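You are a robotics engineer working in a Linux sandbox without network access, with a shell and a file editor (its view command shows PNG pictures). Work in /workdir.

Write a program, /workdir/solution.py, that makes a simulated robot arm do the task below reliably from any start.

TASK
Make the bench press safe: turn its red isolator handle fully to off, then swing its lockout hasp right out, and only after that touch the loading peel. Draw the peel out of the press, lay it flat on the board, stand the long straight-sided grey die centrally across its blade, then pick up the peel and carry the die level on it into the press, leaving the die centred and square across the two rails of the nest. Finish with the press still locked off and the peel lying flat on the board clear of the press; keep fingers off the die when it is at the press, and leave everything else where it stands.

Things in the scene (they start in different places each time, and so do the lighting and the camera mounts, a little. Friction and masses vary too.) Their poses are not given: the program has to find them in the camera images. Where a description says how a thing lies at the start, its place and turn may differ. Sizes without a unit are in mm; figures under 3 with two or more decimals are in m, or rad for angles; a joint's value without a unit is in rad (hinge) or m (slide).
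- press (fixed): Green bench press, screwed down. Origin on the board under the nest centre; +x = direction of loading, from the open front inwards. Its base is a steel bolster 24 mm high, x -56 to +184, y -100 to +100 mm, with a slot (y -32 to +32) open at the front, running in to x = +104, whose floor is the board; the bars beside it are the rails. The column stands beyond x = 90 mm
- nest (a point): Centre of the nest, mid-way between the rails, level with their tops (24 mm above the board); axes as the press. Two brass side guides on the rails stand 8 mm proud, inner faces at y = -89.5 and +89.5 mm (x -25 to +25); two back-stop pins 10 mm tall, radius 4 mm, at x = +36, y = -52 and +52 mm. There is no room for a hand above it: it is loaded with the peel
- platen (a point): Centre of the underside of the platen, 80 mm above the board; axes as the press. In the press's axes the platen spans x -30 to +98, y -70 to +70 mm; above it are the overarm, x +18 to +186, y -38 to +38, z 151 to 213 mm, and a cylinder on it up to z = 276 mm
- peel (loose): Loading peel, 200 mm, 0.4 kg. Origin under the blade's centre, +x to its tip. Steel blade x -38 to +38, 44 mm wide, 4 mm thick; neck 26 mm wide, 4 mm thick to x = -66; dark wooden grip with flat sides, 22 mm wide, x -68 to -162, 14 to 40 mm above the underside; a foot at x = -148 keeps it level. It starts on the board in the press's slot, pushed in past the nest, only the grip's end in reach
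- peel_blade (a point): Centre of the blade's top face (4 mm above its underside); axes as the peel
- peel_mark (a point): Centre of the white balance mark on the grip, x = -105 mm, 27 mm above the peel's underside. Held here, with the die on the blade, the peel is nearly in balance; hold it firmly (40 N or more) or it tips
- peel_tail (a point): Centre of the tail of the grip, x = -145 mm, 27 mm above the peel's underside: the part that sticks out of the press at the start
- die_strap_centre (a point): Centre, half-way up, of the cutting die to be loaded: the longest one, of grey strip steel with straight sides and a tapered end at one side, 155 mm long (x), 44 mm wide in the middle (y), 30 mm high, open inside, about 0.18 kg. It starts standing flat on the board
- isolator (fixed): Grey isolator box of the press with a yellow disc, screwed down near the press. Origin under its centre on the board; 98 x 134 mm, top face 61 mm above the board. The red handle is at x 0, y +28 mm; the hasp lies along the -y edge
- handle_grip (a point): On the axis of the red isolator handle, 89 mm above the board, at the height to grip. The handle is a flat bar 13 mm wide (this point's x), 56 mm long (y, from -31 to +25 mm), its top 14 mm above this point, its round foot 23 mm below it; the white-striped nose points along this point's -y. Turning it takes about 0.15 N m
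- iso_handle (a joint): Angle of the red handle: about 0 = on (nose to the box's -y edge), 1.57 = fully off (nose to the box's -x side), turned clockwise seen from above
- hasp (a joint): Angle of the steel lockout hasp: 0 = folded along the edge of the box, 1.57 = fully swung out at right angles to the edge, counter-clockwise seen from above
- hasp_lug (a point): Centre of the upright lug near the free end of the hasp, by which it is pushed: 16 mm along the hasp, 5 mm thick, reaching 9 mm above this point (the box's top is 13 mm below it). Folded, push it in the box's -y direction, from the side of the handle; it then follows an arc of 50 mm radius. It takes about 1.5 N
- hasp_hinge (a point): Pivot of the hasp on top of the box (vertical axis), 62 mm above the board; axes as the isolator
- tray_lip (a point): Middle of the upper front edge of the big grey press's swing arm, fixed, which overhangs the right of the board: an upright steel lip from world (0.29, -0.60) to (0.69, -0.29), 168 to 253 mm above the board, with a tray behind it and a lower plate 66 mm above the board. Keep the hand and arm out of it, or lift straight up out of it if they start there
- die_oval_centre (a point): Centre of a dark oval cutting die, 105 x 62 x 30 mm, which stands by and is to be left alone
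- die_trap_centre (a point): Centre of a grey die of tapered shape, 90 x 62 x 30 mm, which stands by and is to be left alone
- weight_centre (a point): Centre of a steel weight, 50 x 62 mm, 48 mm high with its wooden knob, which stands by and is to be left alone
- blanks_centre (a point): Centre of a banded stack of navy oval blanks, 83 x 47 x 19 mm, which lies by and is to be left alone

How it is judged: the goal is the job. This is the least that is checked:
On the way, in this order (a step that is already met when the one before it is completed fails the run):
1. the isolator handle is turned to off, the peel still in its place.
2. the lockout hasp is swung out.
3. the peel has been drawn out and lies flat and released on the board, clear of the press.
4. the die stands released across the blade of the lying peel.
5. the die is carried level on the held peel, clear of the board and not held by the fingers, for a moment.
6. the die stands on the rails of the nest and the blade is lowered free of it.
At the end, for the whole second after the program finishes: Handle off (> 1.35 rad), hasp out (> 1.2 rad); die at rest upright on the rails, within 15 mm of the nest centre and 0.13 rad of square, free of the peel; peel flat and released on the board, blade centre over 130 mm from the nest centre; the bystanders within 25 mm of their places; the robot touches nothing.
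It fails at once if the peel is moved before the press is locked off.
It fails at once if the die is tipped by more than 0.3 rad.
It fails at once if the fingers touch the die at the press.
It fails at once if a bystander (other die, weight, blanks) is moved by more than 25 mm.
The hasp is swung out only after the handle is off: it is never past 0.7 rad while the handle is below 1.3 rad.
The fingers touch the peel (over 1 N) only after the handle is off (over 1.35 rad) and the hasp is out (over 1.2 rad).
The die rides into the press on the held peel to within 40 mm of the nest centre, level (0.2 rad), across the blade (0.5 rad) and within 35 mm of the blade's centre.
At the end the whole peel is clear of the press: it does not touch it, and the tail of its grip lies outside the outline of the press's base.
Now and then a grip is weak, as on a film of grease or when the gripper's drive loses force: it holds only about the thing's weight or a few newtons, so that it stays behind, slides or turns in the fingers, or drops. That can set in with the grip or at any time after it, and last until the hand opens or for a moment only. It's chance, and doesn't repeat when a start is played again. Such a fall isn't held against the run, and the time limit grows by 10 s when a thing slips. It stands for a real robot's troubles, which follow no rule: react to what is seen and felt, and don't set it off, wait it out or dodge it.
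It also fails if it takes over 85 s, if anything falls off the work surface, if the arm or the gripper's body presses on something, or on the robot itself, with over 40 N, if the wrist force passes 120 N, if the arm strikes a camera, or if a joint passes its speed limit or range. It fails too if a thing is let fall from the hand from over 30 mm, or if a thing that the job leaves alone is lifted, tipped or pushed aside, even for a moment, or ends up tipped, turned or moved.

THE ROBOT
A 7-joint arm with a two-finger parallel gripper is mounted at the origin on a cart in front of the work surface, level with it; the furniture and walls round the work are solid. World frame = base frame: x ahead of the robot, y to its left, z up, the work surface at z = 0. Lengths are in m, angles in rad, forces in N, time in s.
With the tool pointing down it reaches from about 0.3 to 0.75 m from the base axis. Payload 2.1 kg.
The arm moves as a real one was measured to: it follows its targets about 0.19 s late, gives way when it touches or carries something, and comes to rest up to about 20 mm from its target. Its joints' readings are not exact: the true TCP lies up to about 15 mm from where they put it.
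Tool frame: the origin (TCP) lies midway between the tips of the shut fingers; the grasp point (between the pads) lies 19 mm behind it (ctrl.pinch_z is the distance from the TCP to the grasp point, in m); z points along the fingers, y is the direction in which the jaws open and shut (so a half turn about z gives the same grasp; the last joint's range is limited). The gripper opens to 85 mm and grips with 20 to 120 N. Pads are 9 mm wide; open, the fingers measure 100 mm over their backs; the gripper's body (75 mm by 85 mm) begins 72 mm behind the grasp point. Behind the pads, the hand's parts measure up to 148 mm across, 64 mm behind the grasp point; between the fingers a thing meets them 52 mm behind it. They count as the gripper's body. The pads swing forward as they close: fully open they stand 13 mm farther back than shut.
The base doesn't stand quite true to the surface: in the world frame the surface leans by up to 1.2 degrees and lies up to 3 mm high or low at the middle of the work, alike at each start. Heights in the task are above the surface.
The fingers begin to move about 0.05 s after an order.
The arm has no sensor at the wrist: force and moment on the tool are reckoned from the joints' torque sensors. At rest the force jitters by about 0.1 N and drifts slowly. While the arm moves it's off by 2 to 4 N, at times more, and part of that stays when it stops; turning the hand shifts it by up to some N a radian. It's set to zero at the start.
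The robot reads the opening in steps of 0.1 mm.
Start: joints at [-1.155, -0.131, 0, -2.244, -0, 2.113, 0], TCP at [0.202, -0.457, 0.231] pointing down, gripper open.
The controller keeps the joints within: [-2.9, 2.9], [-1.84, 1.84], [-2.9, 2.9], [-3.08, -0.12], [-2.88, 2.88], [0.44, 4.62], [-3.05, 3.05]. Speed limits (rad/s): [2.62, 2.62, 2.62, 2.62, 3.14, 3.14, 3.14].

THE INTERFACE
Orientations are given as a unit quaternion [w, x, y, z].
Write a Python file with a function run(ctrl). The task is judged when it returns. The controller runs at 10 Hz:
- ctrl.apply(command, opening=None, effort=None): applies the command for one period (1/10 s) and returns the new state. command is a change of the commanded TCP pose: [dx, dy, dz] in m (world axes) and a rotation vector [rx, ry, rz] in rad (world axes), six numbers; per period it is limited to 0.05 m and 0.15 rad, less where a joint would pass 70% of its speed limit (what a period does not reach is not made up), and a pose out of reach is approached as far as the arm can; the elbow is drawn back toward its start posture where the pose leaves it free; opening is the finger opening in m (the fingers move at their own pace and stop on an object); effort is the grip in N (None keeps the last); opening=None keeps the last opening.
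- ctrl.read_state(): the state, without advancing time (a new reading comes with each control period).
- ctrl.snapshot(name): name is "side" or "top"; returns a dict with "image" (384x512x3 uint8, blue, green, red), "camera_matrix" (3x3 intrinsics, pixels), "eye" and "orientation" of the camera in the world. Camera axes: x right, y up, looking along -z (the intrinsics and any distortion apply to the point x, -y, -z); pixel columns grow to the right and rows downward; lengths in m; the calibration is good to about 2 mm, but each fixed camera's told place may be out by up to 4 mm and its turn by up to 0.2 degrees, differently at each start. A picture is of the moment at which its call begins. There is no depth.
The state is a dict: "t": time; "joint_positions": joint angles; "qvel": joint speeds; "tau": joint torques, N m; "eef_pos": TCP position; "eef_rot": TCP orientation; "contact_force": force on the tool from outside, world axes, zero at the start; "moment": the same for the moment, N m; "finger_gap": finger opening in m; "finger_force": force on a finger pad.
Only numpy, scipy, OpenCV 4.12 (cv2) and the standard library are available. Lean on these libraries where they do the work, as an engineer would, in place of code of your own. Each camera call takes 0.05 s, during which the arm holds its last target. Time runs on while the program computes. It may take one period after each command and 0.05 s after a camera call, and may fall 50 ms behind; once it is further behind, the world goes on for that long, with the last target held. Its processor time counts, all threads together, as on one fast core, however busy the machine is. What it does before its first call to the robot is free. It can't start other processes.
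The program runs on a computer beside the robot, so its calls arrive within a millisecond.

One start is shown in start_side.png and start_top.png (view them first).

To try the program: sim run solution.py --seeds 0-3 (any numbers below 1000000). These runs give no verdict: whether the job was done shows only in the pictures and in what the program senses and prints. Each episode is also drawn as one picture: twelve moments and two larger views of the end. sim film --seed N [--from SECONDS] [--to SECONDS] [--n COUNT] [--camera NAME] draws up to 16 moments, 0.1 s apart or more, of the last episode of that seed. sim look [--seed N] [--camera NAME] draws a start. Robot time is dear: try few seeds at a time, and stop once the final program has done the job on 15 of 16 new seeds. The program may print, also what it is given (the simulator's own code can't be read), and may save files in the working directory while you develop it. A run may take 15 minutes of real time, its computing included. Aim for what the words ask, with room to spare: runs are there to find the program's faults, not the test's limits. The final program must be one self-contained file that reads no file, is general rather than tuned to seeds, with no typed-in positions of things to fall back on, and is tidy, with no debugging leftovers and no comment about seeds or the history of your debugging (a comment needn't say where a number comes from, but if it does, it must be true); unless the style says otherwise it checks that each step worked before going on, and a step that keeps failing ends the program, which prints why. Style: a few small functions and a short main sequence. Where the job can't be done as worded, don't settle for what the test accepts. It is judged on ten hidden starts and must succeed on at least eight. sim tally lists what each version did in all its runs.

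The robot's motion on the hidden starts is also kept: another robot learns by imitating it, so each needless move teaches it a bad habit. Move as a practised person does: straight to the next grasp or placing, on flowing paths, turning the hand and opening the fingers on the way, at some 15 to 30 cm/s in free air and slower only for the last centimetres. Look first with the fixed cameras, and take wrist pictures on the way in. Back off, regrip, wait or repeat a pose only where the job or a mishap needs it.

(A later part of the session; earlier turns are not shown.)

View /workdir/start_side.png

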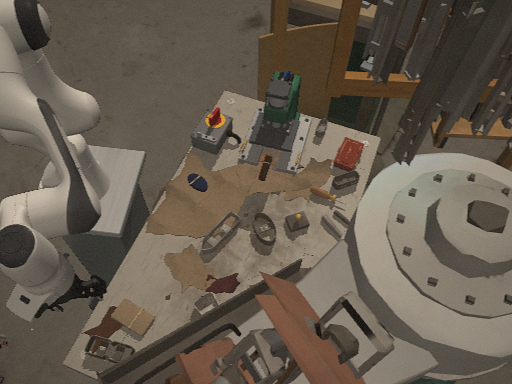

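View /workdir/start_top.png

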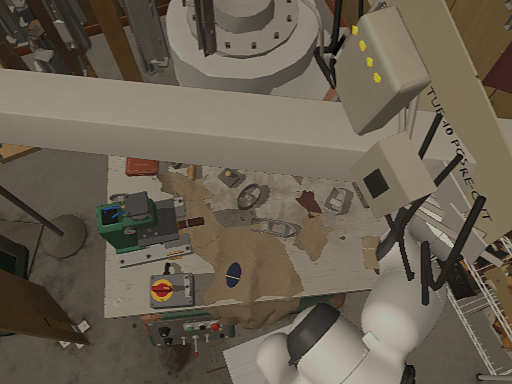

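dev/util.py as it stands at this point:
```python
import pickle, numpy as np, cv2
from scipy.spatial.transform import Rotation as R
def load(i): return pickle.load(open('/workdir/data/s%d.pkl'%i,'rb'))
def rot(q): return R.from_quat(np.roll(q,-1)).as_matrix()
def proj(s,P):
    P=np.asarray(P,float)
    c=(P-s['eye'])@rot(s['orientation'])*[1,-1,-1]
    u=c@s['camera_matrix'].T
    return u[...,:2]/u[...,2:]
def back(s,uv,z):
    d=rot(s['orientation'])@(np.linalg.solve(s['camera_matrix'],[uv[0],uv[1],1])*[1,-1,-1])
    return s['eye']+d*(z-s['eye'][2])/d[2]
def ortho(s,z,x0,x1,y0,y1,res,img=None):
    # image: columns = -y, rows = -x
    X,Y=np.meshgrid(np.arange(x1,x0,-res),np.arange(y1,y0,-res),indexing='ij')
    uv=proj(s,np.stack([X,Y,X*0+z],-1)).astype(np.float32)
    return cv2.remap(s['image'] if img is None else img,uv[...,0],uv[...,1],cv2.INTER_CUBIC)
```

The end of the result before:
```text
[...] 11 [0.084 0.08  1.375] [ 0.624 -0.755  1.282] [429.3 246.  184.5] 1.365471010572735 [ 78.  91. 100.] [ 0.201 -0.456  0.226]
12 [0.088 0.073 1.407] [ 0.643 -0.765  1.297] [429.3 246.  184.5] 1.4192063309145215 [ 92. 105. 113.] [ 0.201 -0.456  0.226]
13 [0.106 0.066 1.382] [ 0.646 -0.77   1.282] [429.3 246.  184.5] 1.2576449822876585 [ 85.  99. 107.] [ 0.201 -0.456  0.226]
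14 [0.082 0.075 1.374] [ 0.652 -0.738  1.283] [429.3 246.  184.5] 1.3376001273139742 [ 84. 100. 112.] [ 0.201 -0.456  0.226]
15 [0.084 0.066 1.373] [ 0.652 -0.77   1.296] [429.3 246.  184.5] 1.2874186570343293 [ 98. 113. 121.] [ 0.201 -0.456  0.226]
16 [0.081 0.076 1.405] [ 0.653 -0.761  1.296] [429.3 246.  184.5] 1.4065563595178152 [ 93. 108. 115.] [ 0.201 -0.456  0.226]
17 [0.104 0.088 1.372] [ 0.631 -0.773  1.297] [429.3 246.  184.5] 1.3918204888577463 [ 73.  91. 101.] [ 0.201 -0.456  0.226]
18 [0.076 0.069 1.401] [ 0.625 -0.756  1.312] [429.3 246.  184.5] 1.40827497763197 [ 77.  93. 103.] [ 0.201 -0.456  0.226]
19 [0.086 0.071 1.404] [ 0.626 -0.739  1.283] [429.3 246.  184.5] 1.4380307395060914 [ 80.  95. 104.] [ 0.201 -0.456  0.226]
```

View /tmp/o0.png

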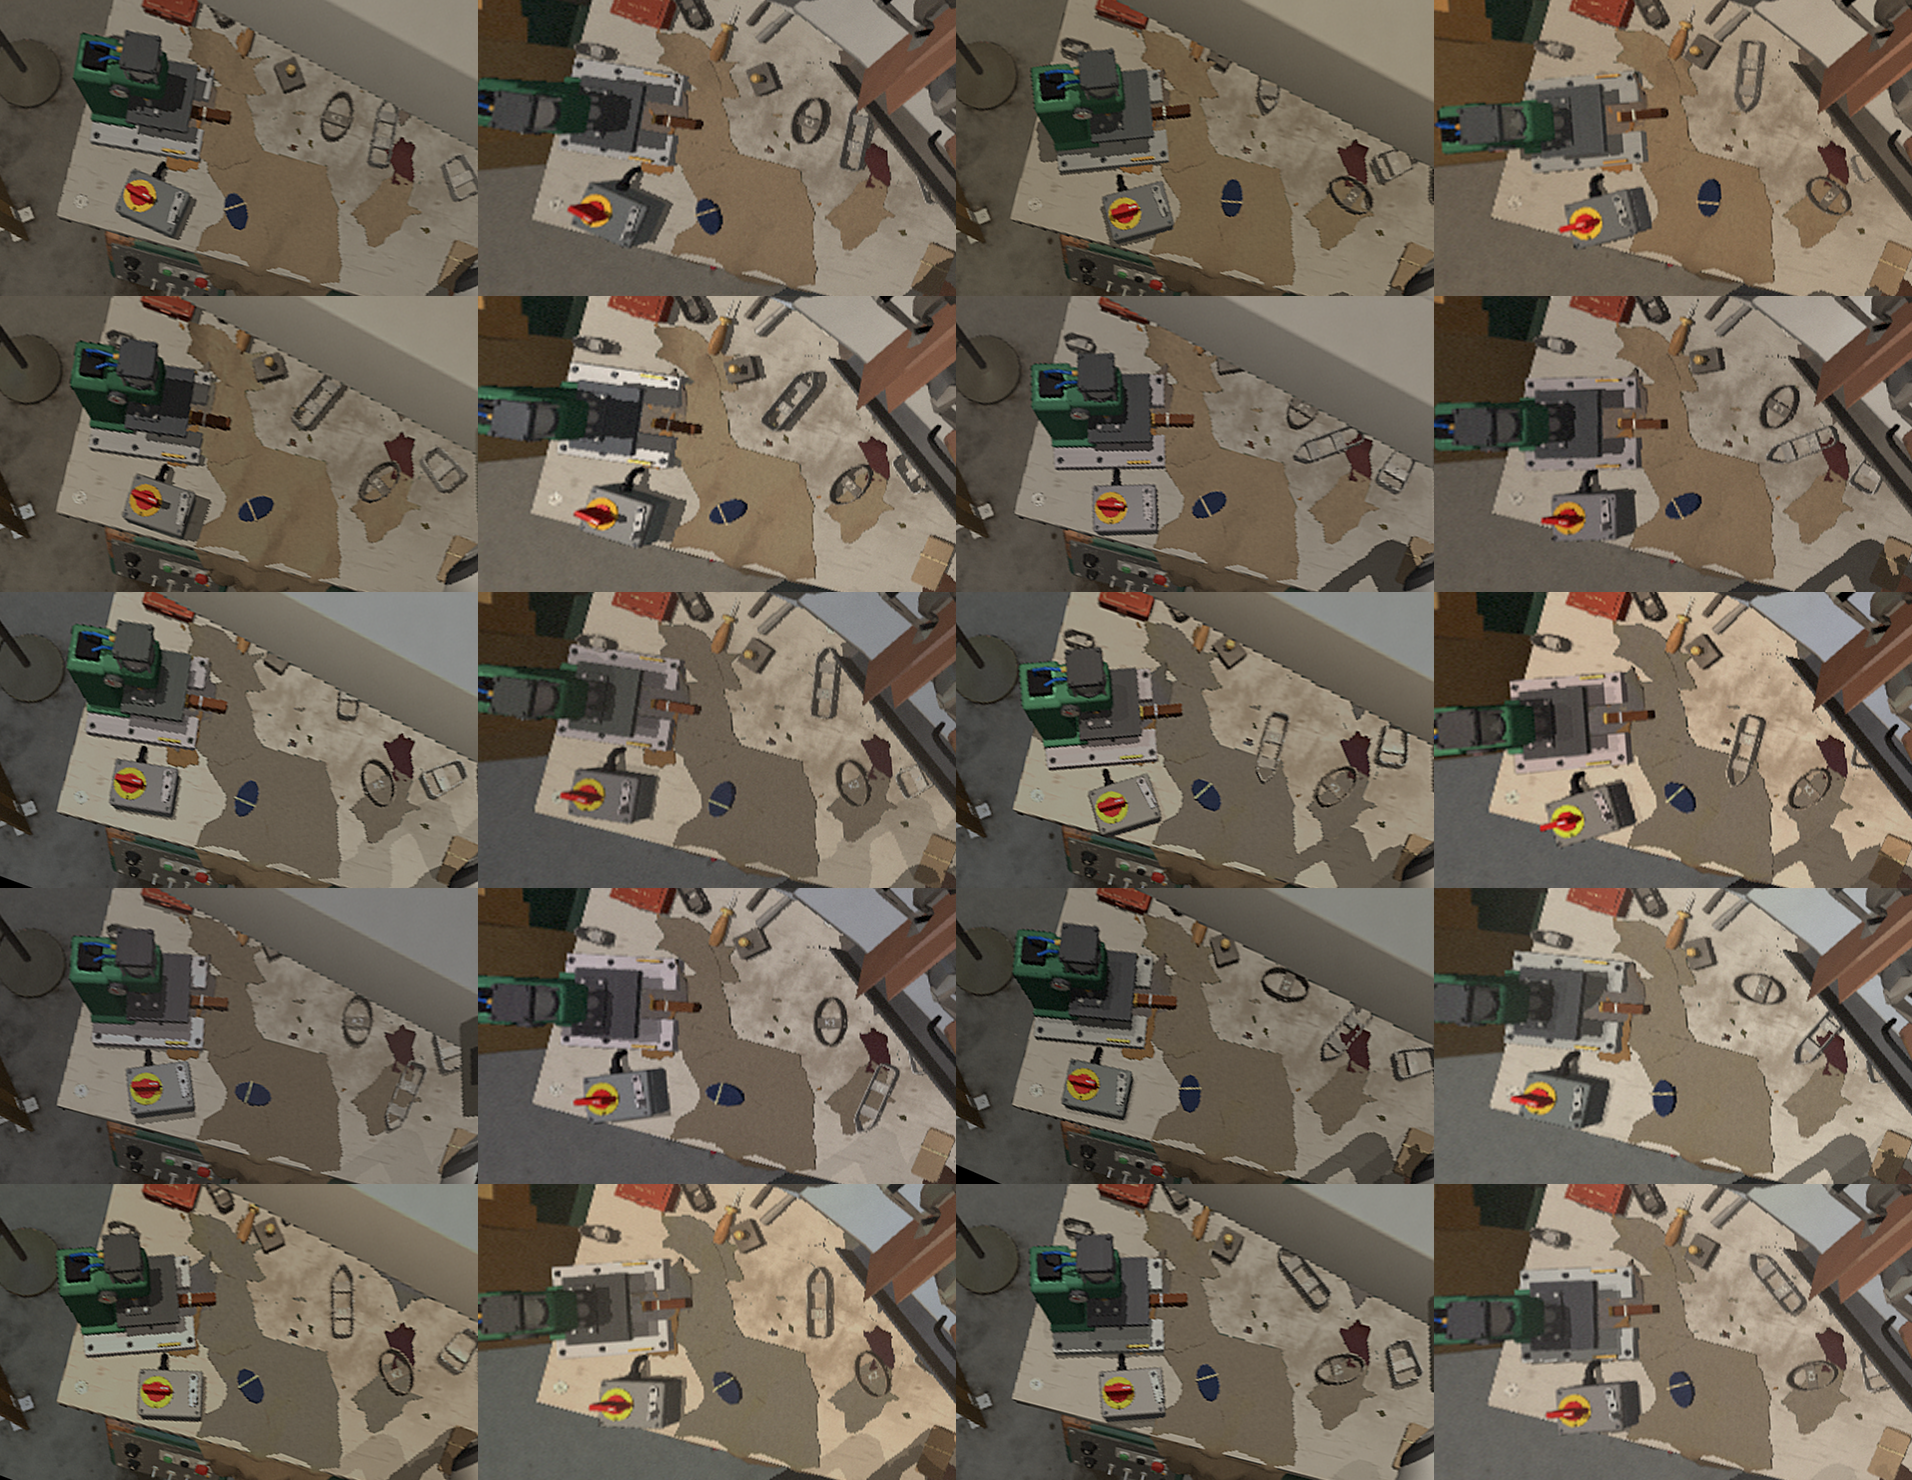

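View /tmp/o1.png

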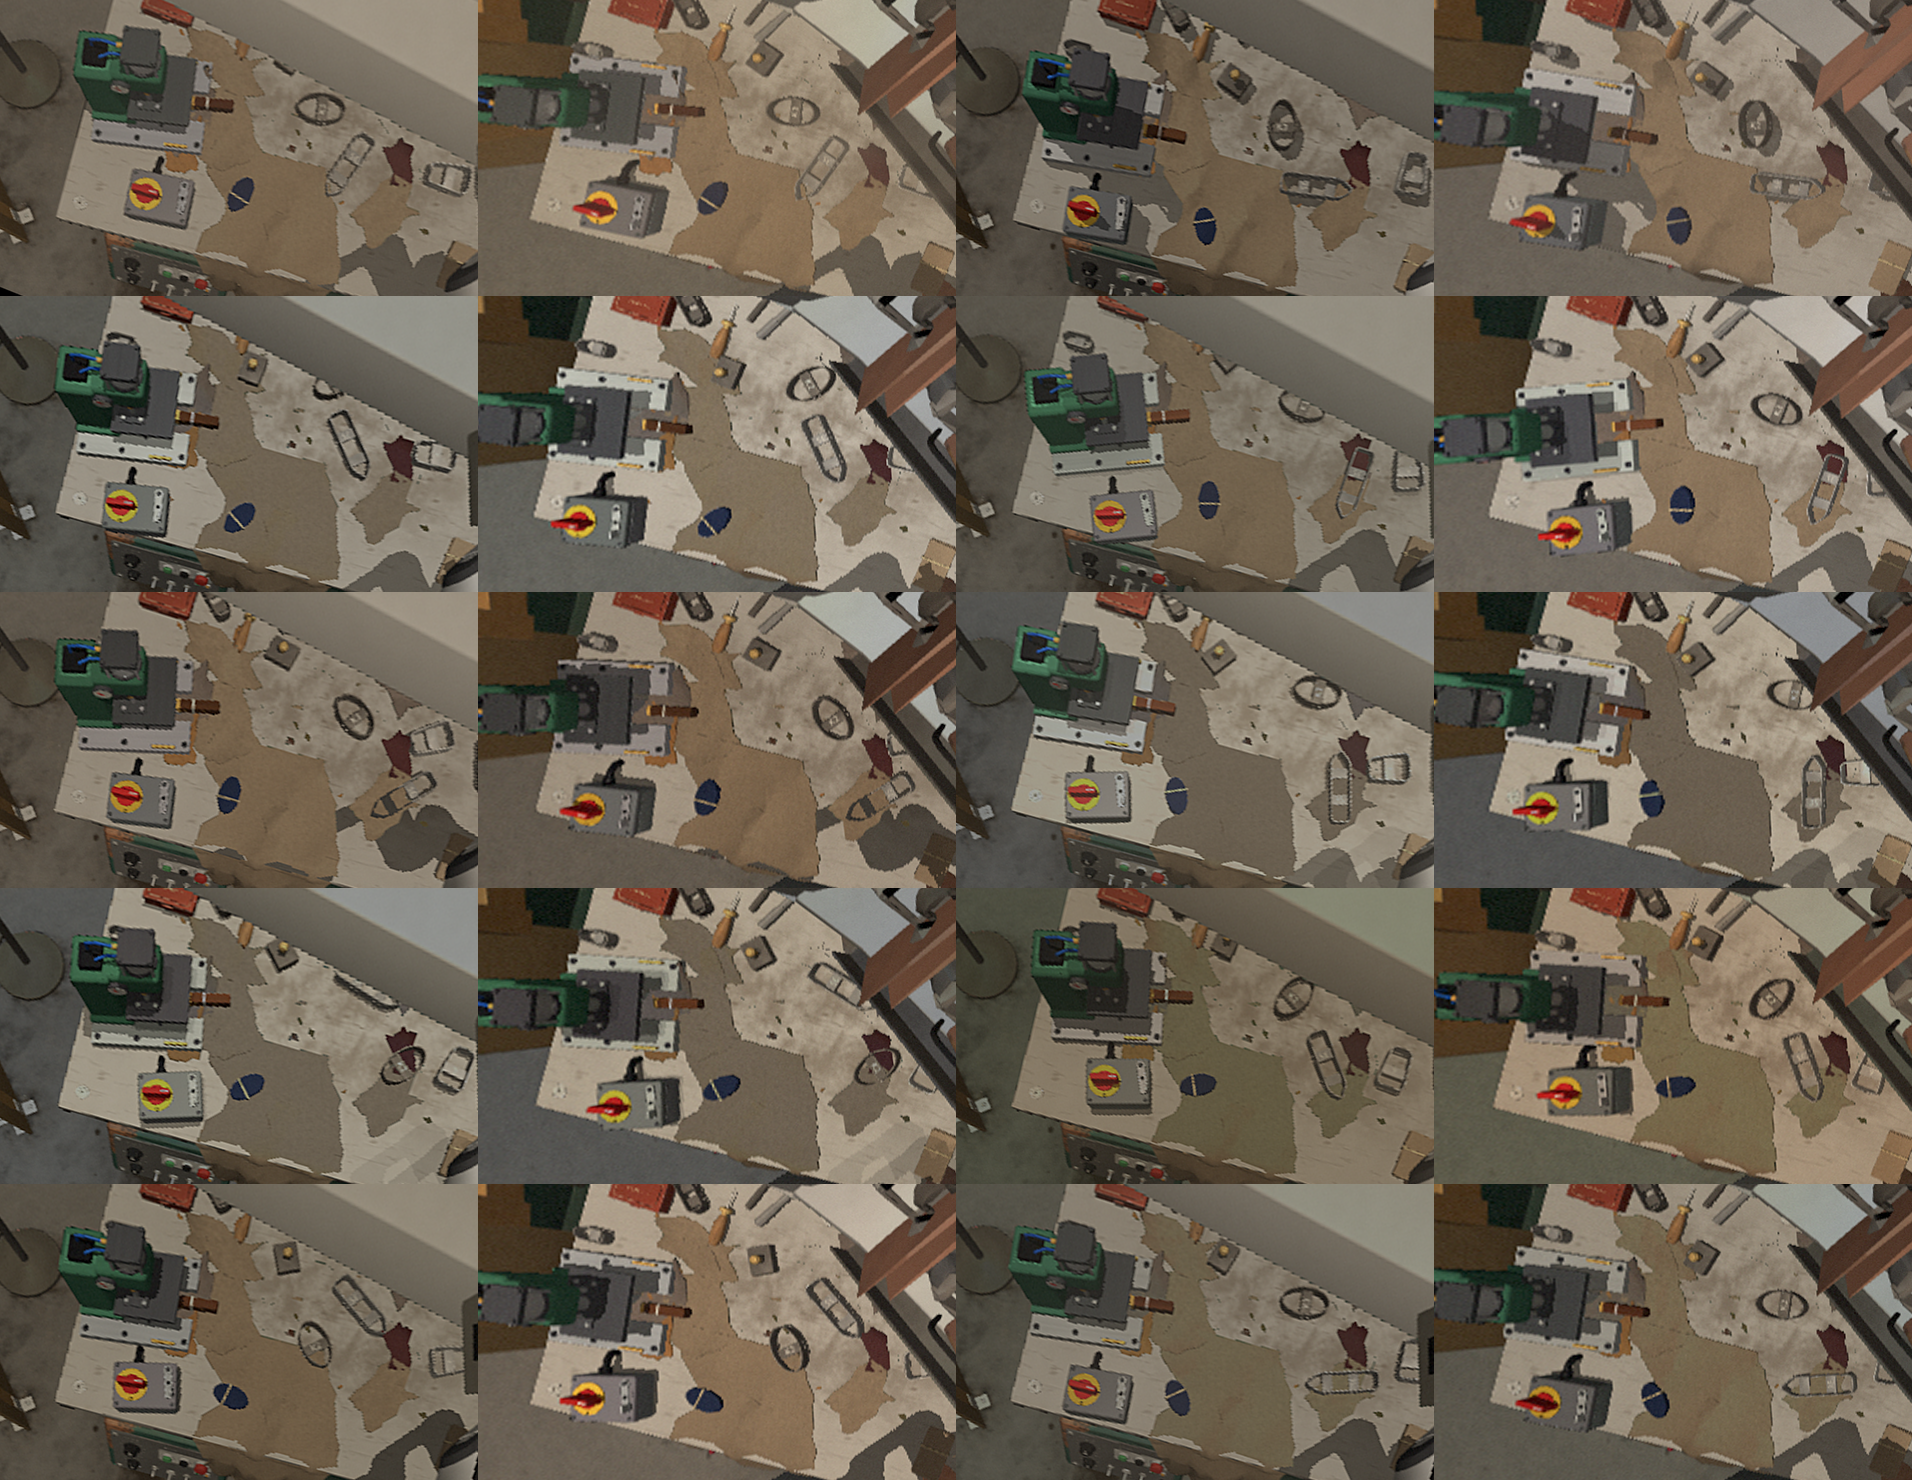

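```bash
cd /workdir/dev; cat > v2.py <<'E'
from util import *
ims=[]
for i in (0,5,13):
    d=load(i); row=[]
    for c in('top','side'):
        s=d[c][0]; u=proj(s,[0.48,0.24,0.03]).astype(int)
        row.append(cv2.resize(s['image'][u[1]-50:u[1]+50,u[0]-70:u[0]+70],None,fx=7,fy=7,interpolation=cv2.INTER_NEAREST))
    ims.append(np.hstack(row))
cv2.imwrite('/tmp/a.png',cv2.convertScaleAbs(np.vstack(ims),alpha=1.4))
E
python3 v2.py
```

View /tmp/a.png

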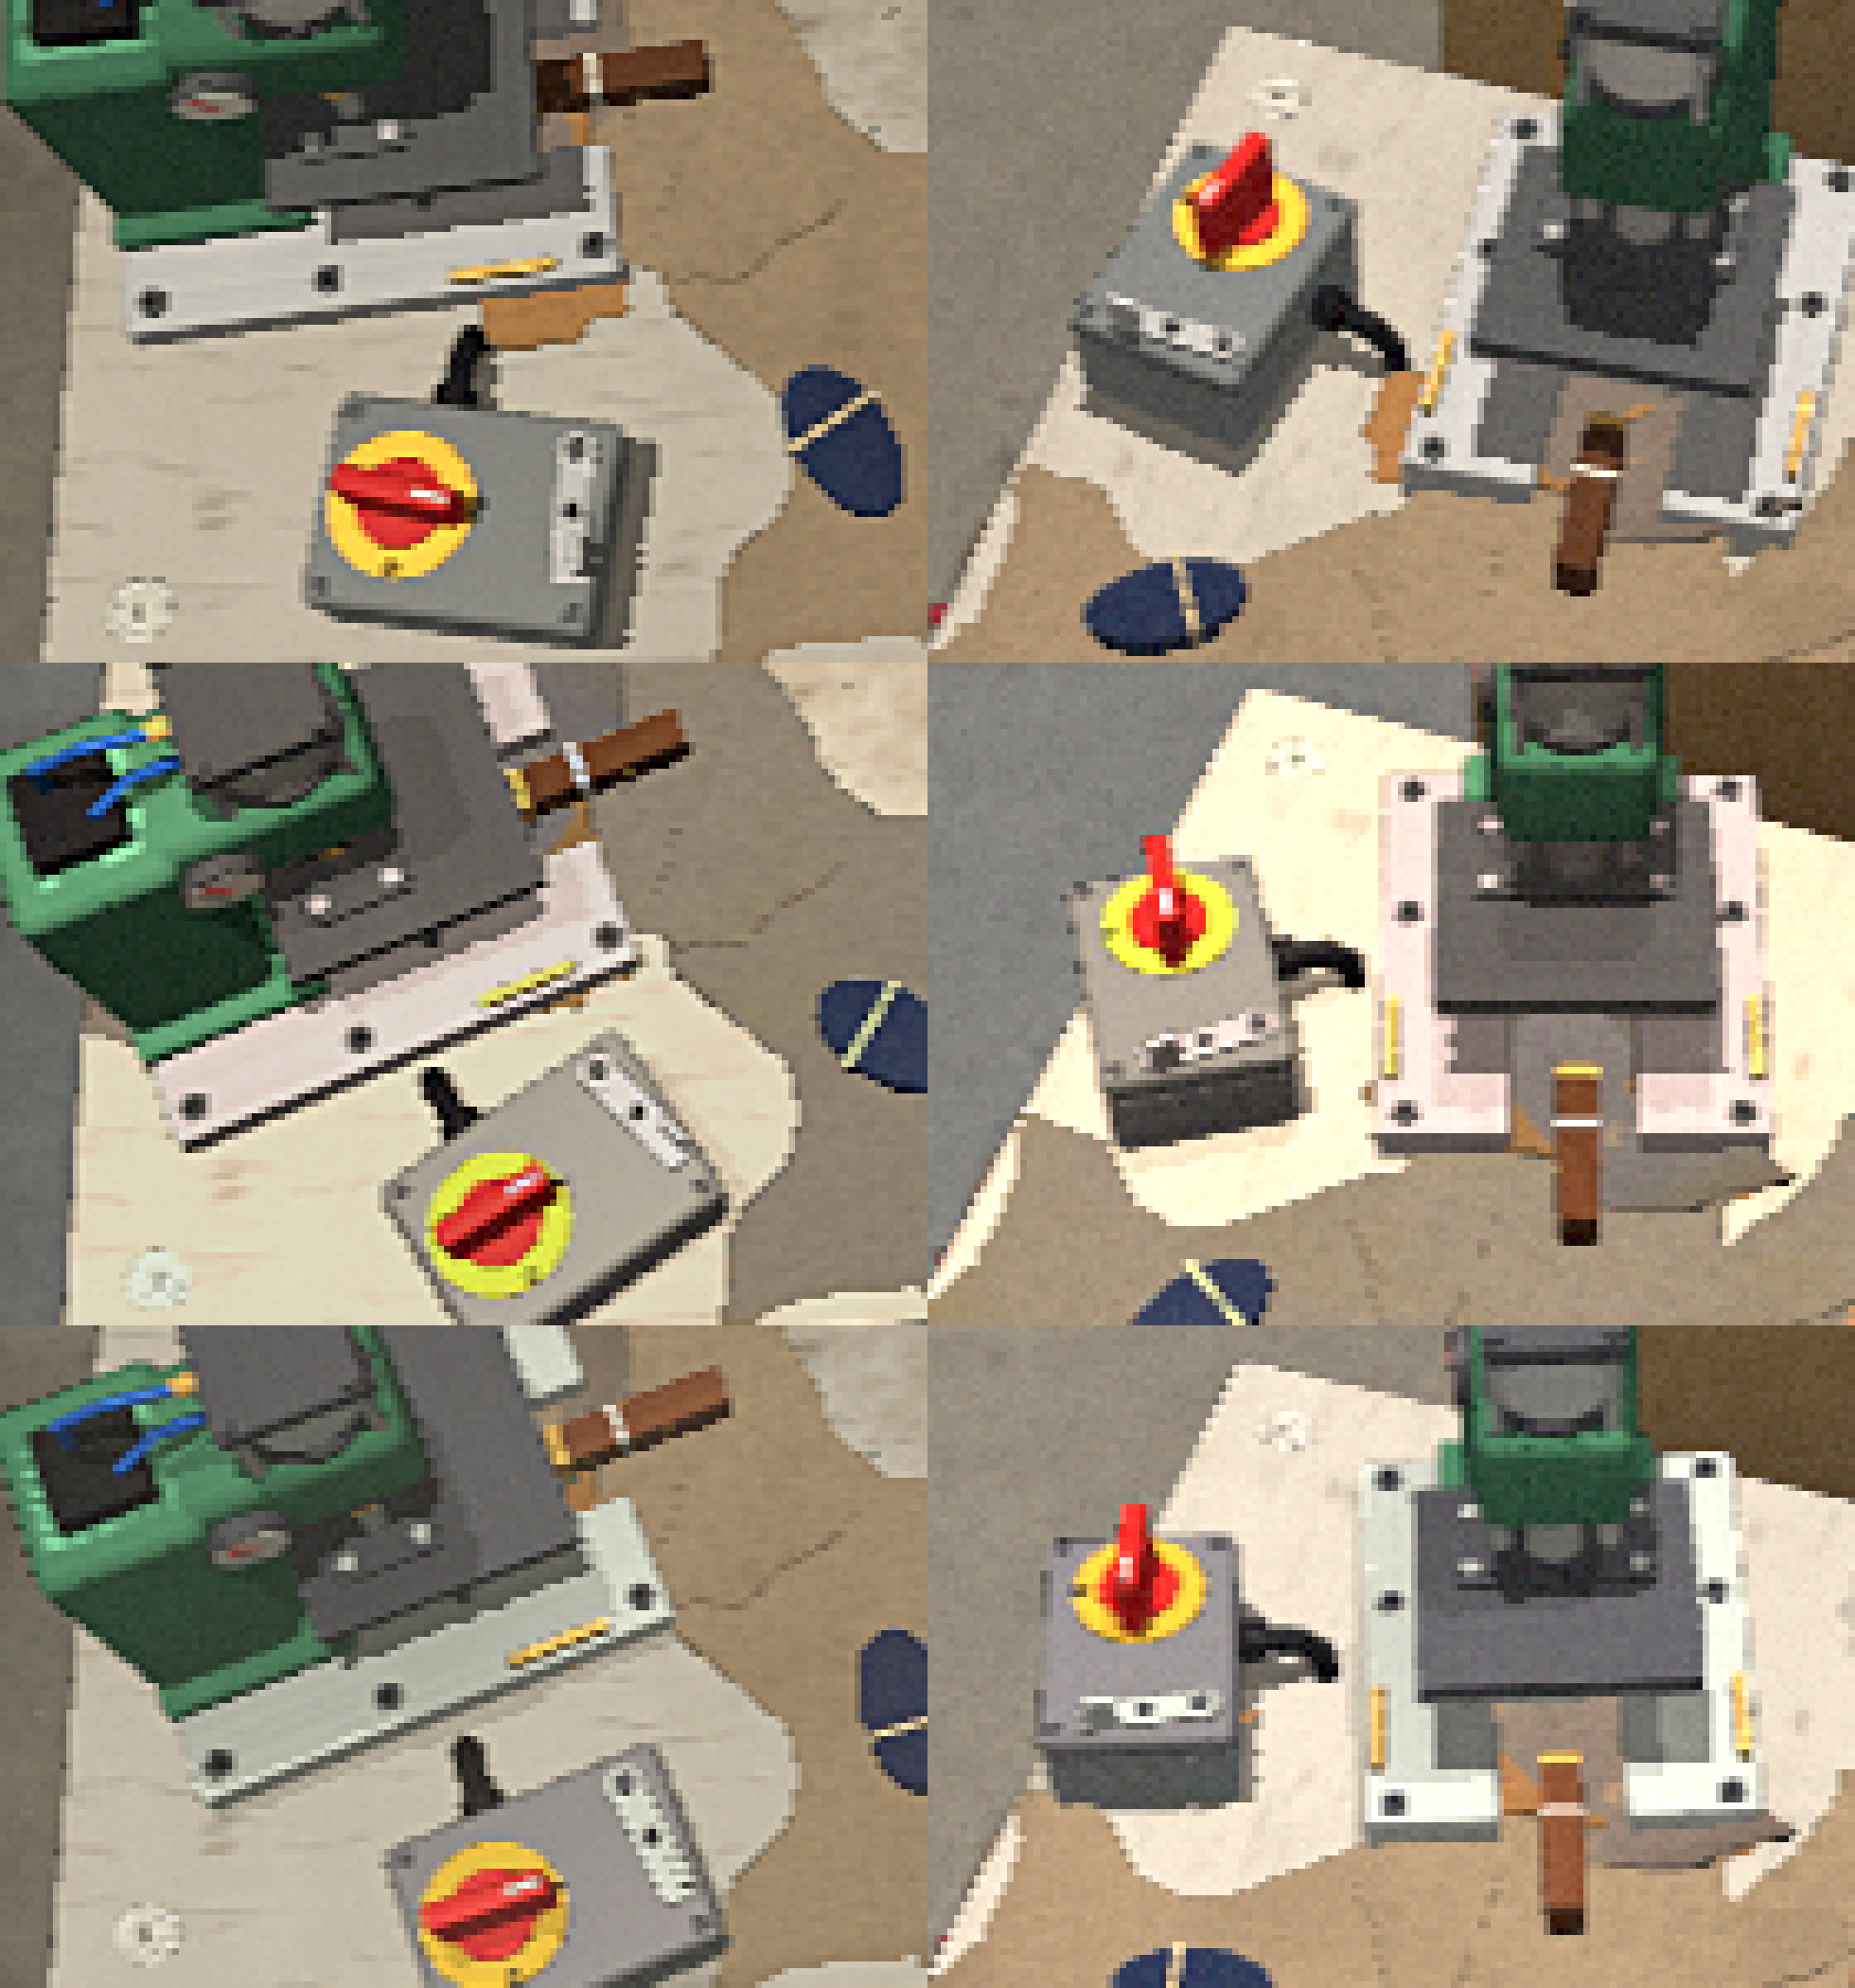

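```bash
cd /workdir/dev; cat > v2.py <<'E'
from util import *
ims=[]
for i in (0,5,7,11,14,16):
    d=load(i); row=[]
    for c in('top','side'):
        s=d[c][0]; u=proj(s,[0.53,-0.2,0.03]).astype(int)
        row.append(cv2.resize(s['image'][u[1]-55:u[1]+55,u[0]-60:u[0]+60],None,fx=4,fy=4,interpolation=cv2.INTER_CUBIC))
    ims.append(np.hstack(row))
cv2.imwrite('/tmp/a.png',cv2.convertScaleAbs(np.vstack([np.hstack(ims[j:j+2]) for j in (0,2,4)]),alpha=1.4))
E
python3 v2.py
```

View /tmp/a.png

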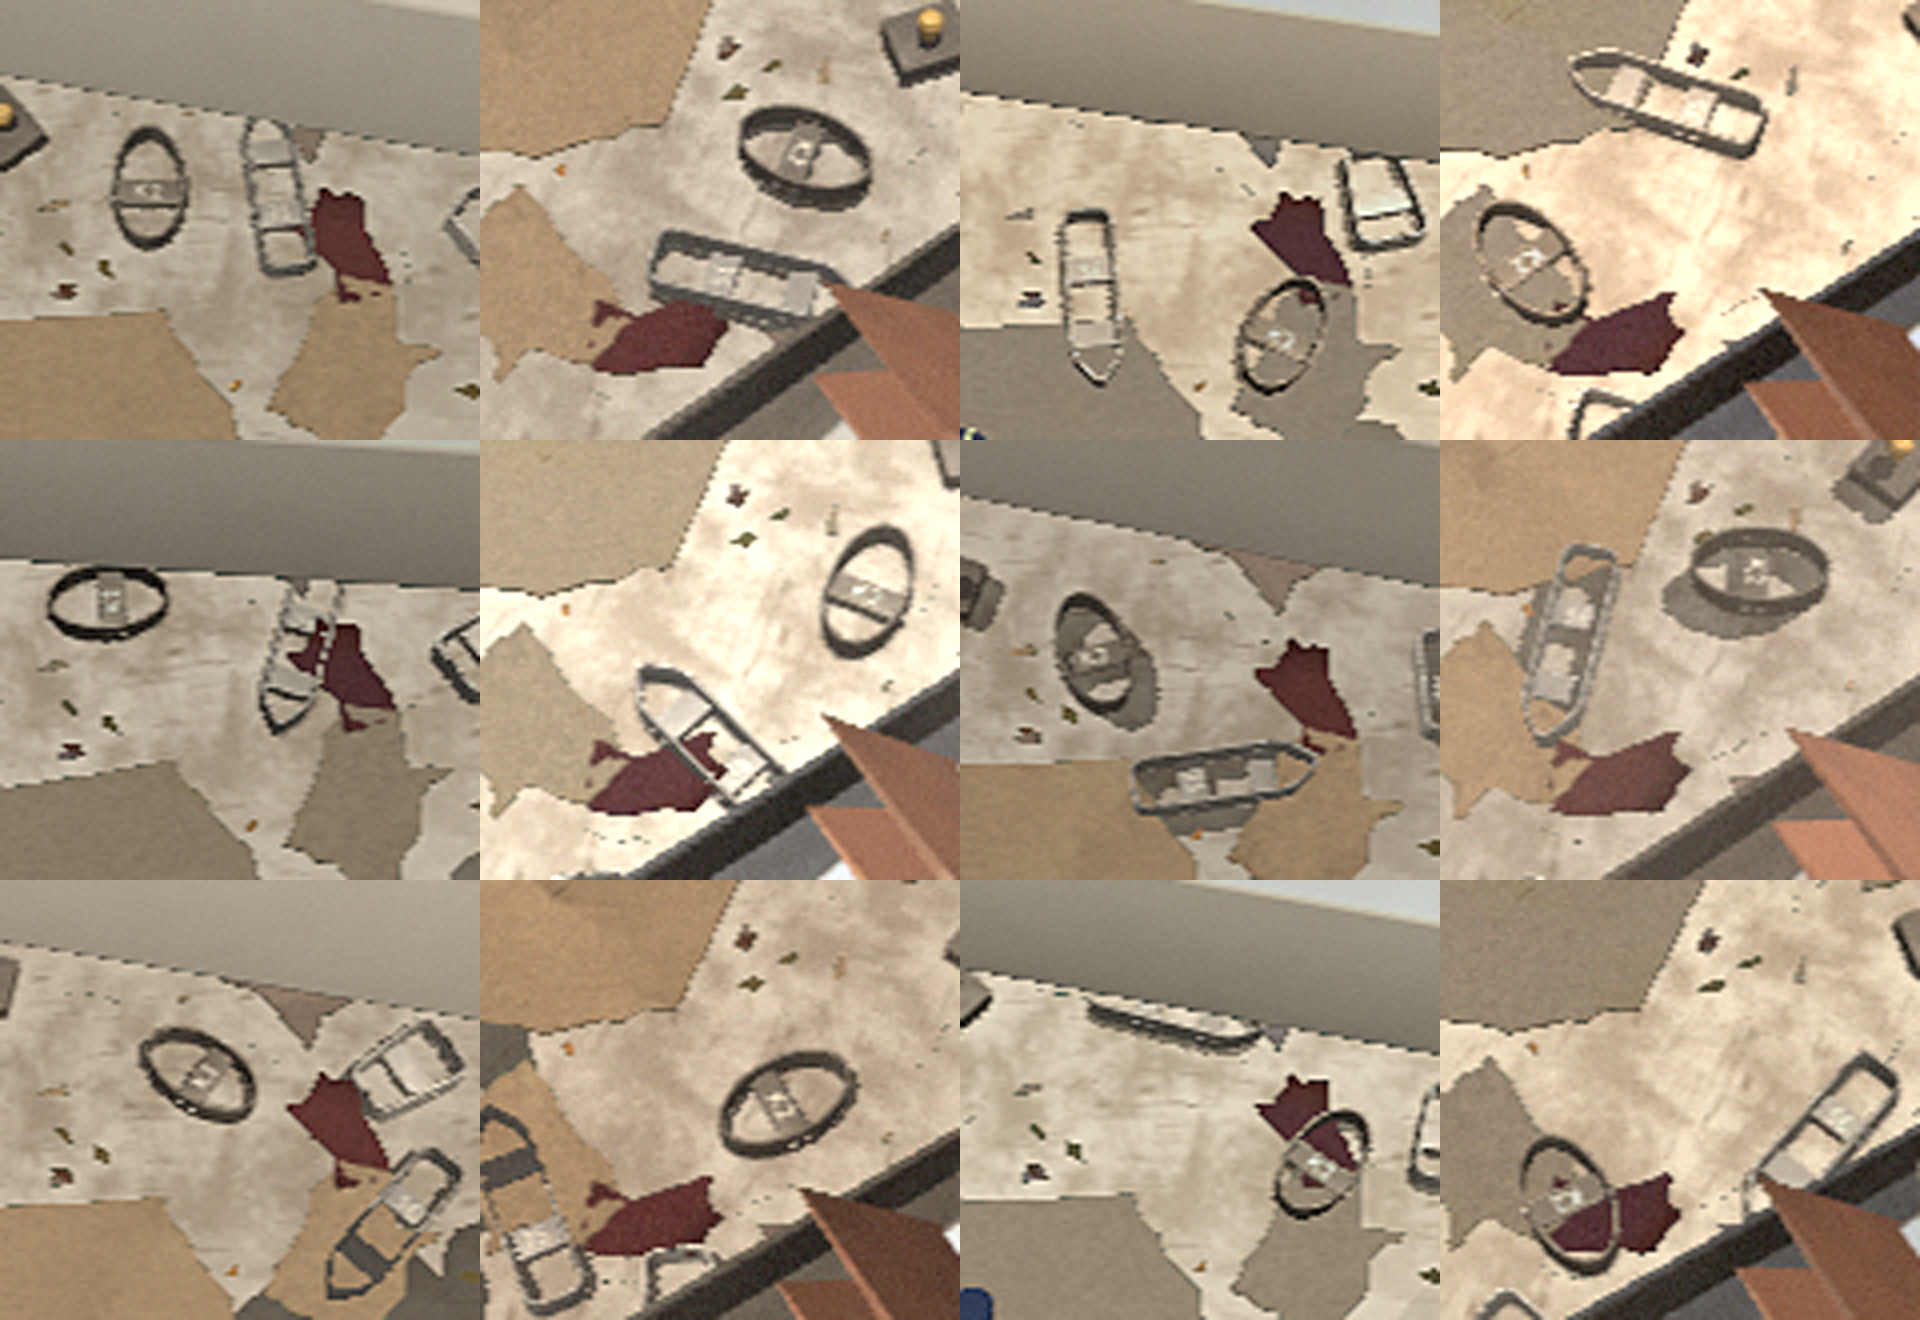

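```bash
cd /workdir/dev; cat > vis0.py <<'E'
from util import *
from scipy.optimize import minimize
import time
def chans(img):
    b,g,r=cv2.split(img.astype(np.float32)+4)
    L=np.log((b+g+r)/3)
    return dict(dark=-L,light=L,yellow=np.log(np.minimum(r,g)/b),red=np.log(r/g),green=np.log(g/r),blue=np.log(b/r))
def samp(s,im,P):
    uv=proj(s,P).astype(np.float32)
    return cv2.remap(im,uv[...,0],uv[...,1],cv2.INTER_LINEAR,borderMode=cv2.BORDER_REPLICATE)
def place(P,poses):
    poses=np.atleast_2d(poses); c,s=np.cos(poses[:,2:3]),np.sin(poses[:,2:3])
    z=poses[:,3:4] if poses.shape[1]>3 else 0*c
    return np.stack([poses[:,:1]+c*P[:,0]-s*P[:,1],poses[:,1:2]+s*P[:,0]+c*P[:,1],z+P[:,2]],-1)
def along(pts,z,step=6):
    pts=np.array(pts,float);P=[];N=[]
    for a,b in zip(pts[:-1],pts[1:]):
        l=np.linalg.norm(b-a);n=max(1,round(l/step));t=(b-a)/l
        for k in range(n): P.append([*(a+(b-a)*(k+.5)/n),z]);N.append([t[1],-t[0],0])
    return np.array(P)/1000,np.array(N)/1000
def edge(ch,pts,z,d=2.5,sc=.3,step=6):
    P,N=along(pts,z,step); return (ch,sc,P-d*N,P+d*N,P+d*N)
def ridge(ch,pts,z,d=6,sc=.3,step=6):
    P,N=along(pts,z,step); return (ch,sc,P,P-d*N,P+d*N)
def ring(cx,cy,rx,ry=None,n=16):
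    a=np.linspace(0,2*np.pi,n+1);return np.c_[cx+rx*np.cos(a),cy+(ry or rx)*np.sin(a)]
def score(views,model,poses):
    t=0;n=0
    for s in views:
        for ch,sc,A,B,C in model:
            im=s['ch'][ch]
            v=samp(s,im,place(A,poses))-np.maximum(samp(s,im,place(B,poses)),samp(s,im,place(C,poses)))
            t=t+np.tanh(np.maximum(v,0)/sc).sum(1);n+=len(A)
    return t/n
def grid(c,span,step):
    ax=[ci+np.arange(-round(sp/st),round(sp/st)+1)*st for ci,sp,st in zip(c,span,step)]
    return np.stack(np.meshgrid(*ax,indexing='ij'),-1).reshape(-1,len(c))
def fit(views,model,c,span,step):
    step=np.array(step,float)
    for it in range(6):
        G=grid(c,span,step);sc=np.concatenate([score(views,model,G[i:i+20000]) for i in range(0,len(G),20000)]);c=G[sc.argmax()]
        step=step/2; span=step*2
    return c,sc.max()
def views(i):
    d=load(i);o=[]
    for c in('top','side'):
        s=dict(d[c][0]);s['image']=(s['image'].astype(np.float32)+d[c][1]['image'])/2;s['ch']=chans(s['image']);o.append(s)
    return o
def local(s,pose,z,x0,x1,y0,y1,res):
    Y,X=np.meshgrid(np.arange(y1,y0,-res),np.arange(x0,x1,res),indexing='ij')
    P=place(np.c_[X.ravel(),Y.ravel(),0*X.ravel()+z]/1000,pose)[0].reshape(*X.shape,3)
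    uv=proj(s,P).astype(np.float32)
    return cv2.remap(s['image'],uv[...,0],uv[...,1],cv2.INTER_CUBIC)
def gridify(im,x0,y1,res,step=20):
    im=np.clip(im*1.4,0,255).astype(np.uint8).copy()
    for x in range(int(np.ceil(x0/step))*step,int(x0+im.shape[1]*res),step):
        cv2.putText(im,str(x),(int((x-x0)/res)-10,12),0,.4,(255,255,0))
        for y in range(int(y1//step)*step,int(y1-im.shape[0]*res),-step):
            cv2.circle(im,(round((x-x0)/res),round((y1-y)/res)),1,(255,0,255),-1)
            cv2.putText(im,str(y),(0,int((y1-y)/res)+4),0,.4,(255,255,0))
    return im
def blob(s,ch,th,z):
    m=(s['ch'][ch]>th).astype(np.uint8)
    n,l,st,c=cv2.connectedComponentsWithStats(m)
    o=[(st[k,4],back(s,c[k],z)) for k in range(1,n) if st[k,4]>15]
    return sorted([(a,p) for a,p in o if .25<p[0]<.8 and -.4<p[1]<.5],key=lambda t:-t[0])
E
cat > v3.py <<'E'
from vis0 import *
PRESS=[ridge('yellow',[(-25,y),(25,y)],32,6,.3,4) for y in(-92,92)]+[edge('dark',[(-30,70),(-30,-70)],80),edge('light',[(-56,100),(184,100)][::-1],24),edge('light',[(-56,100),(-56,32)],24),edge('light',[(-56,-32),(-56,-100)],24)]
ISO=[edge('yellow',ring(0,28,30),62,sc=.5,step=6),ridge('red',[(0,0),(0,52)],103,10,.6,3),ridge('light',[(-30,-50),(35,-50)],64,11,.2,4),edge('light',[(-47,60),(-47,-65),(47,-65),(47,60)],60,sc=.2)]
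pp=[];ip=[]
for i in range(20):
    V=views(i)
    p,s=fit(V,PRESS,[.57,.2,1.57],[.05,.06,.25],[.005,.005,.04])
    p,s=fit(V,PRESS,[*p,0],[.005,.005,.03,.01],[.002,.002,.01,.004])
    y=blob(V[0],'red',.9,.08)[0][1]
    q,t=fit(V,ISO,[y[0],y[1]-.028,0],[.02,.015,.5],[.004,.004,.06])
    q,t=fit(V,ISO,[*q,0],[.005,.005,.03,.01],[.002,.002,.01,.004])
    print(i,p.round(4),round(s,2),q.round(4),round(t,2));pp.append(p);ip.append(q)
pickle.dump((pp,ip),open('/tmp/p.pkl','wb'))
VV=[views(i) for i in range(20)]
a=[gridify(np.mean([local(V[c],p,24,-190,200,-120,120,.4) for V,p in zip(VV,pp)],0),-190,120,.4) for c in(0,1)]
cv2.imwrite('/tmp/a.png',np.vstack(a))
a=[gridify(np.mean([local(V[c],p,63,-80,80,-100,100,.2) for V,p in zip(VV,ip)],0),-80,100,.2,10) for c in(0,1)]
cv2.imwrite('/tmp/b.png',np.hstack(a))
E
time python3 v3.py
```

View /tmp/a.png

View /tmp/b.png

```text
0 [0.5966 0.2002 1.3944 0.0089] 0.67 [ 0.39    0.2566 -0.4269  0.005 ] 0.55
1 [ 0.5887  0.1978  1.6594 -0.01  ] 0.63 [ 0.3769  0.2014  0.2819 -0.0032] 0.42
2 [0.5815 0.2063 1.4231 0.0042] 0.67 [ 0.3763  0.246  -0.33    0.0021] 0.61
3 [5.7080e-01 1.9670e-01 1.5812e+00 1.0000e-04] 0.61 [ 0.3727  0.2257  0.0178 -0.0095] 0.54
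4 [ 0.6089  0.2123  1.4113 -0.0052] 0.62 [ 0.4108  0.2803 -0.1631 -0.0102] 0.54
5 [0.5708 0.221  1.645  0.004 ] 0.69 [ 0.3692  0.2246  0.305  -0.0005] 0.52
6 [ 0.5962  0.2048  1.5094 -0.0078] 0.58 [ 0.4019  0.2437  0.1203 -0.0019] 0.51
7 [0.5957 0.2304 1.4647 0.0042] 0.65 [ 3.955e-01  2.813e-01 -1.944e-01 -2.000e-04] 0.62
8 [ 0.5819  0.2331  1.6419 -0.0042] 0.65 [ 0.3766  0.2225 -0.0369 -0.0091] 0.59
9 [0.5735 0.1987 1.5881 0.0093] 0.56 [0.3731 0.208  0.0875 0.0134] 0.49
10 [0.6118 0.2007 1.4388 0.0058] 0.6 [ 4.017e-01  2.455e-01 -2.106e-01  1.000e-04] 0.51
11 [0.5631 0.2121 1.3941 0.0095] 0.51 [ 0.3723  0.2917 -0.1675 -0.0105] 0.5
12 [0.5759 0.2321 1.4538 0.0036] 0.7 [ 0.3697  0.2943 -0.1075 -0.001 ] 0.59
13 [0.5661 0.2038 1.6588 0.0084] 0.63 [0.353  0.2266 0.0856 0.0031] 0.55
14 [ 0.5952  0.2347  1.5256 -0.007 ] 0.62 [ 0.3822  0.2832 -0.1625 -0.0111] 0.54
15 [ 0.5988  0.2294  1.4044 -0.0019] 0.75 [ 0.3894  0.2821  0.0147 -0.0058] 0.61
16 [ 0.5946  0.2078  1.5034 -0.0079] 0.66 [ 0.3825  0.2228  0.0344 -0.0112] 0.52
17 [ 0.6056  0.1984  1.5131 -0.0075] 0.67 [ 0.4143  0.237  -0.03   -0.0099] 0.51
18 [0.5833 0.2249 1.4184 0.0066] 0.68 [ 3.914e-01  2.740e-01  1.250e-02 -1.000e-04] 0.55
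19 [ 0.5883  0.2372  1.4119 -0.0056] 0.69 [ 0.3786  0.282  -0.1897 -0.0095] 0.56

real	0m16.437s
user	0m16.493s
sys	0m1.649s
```

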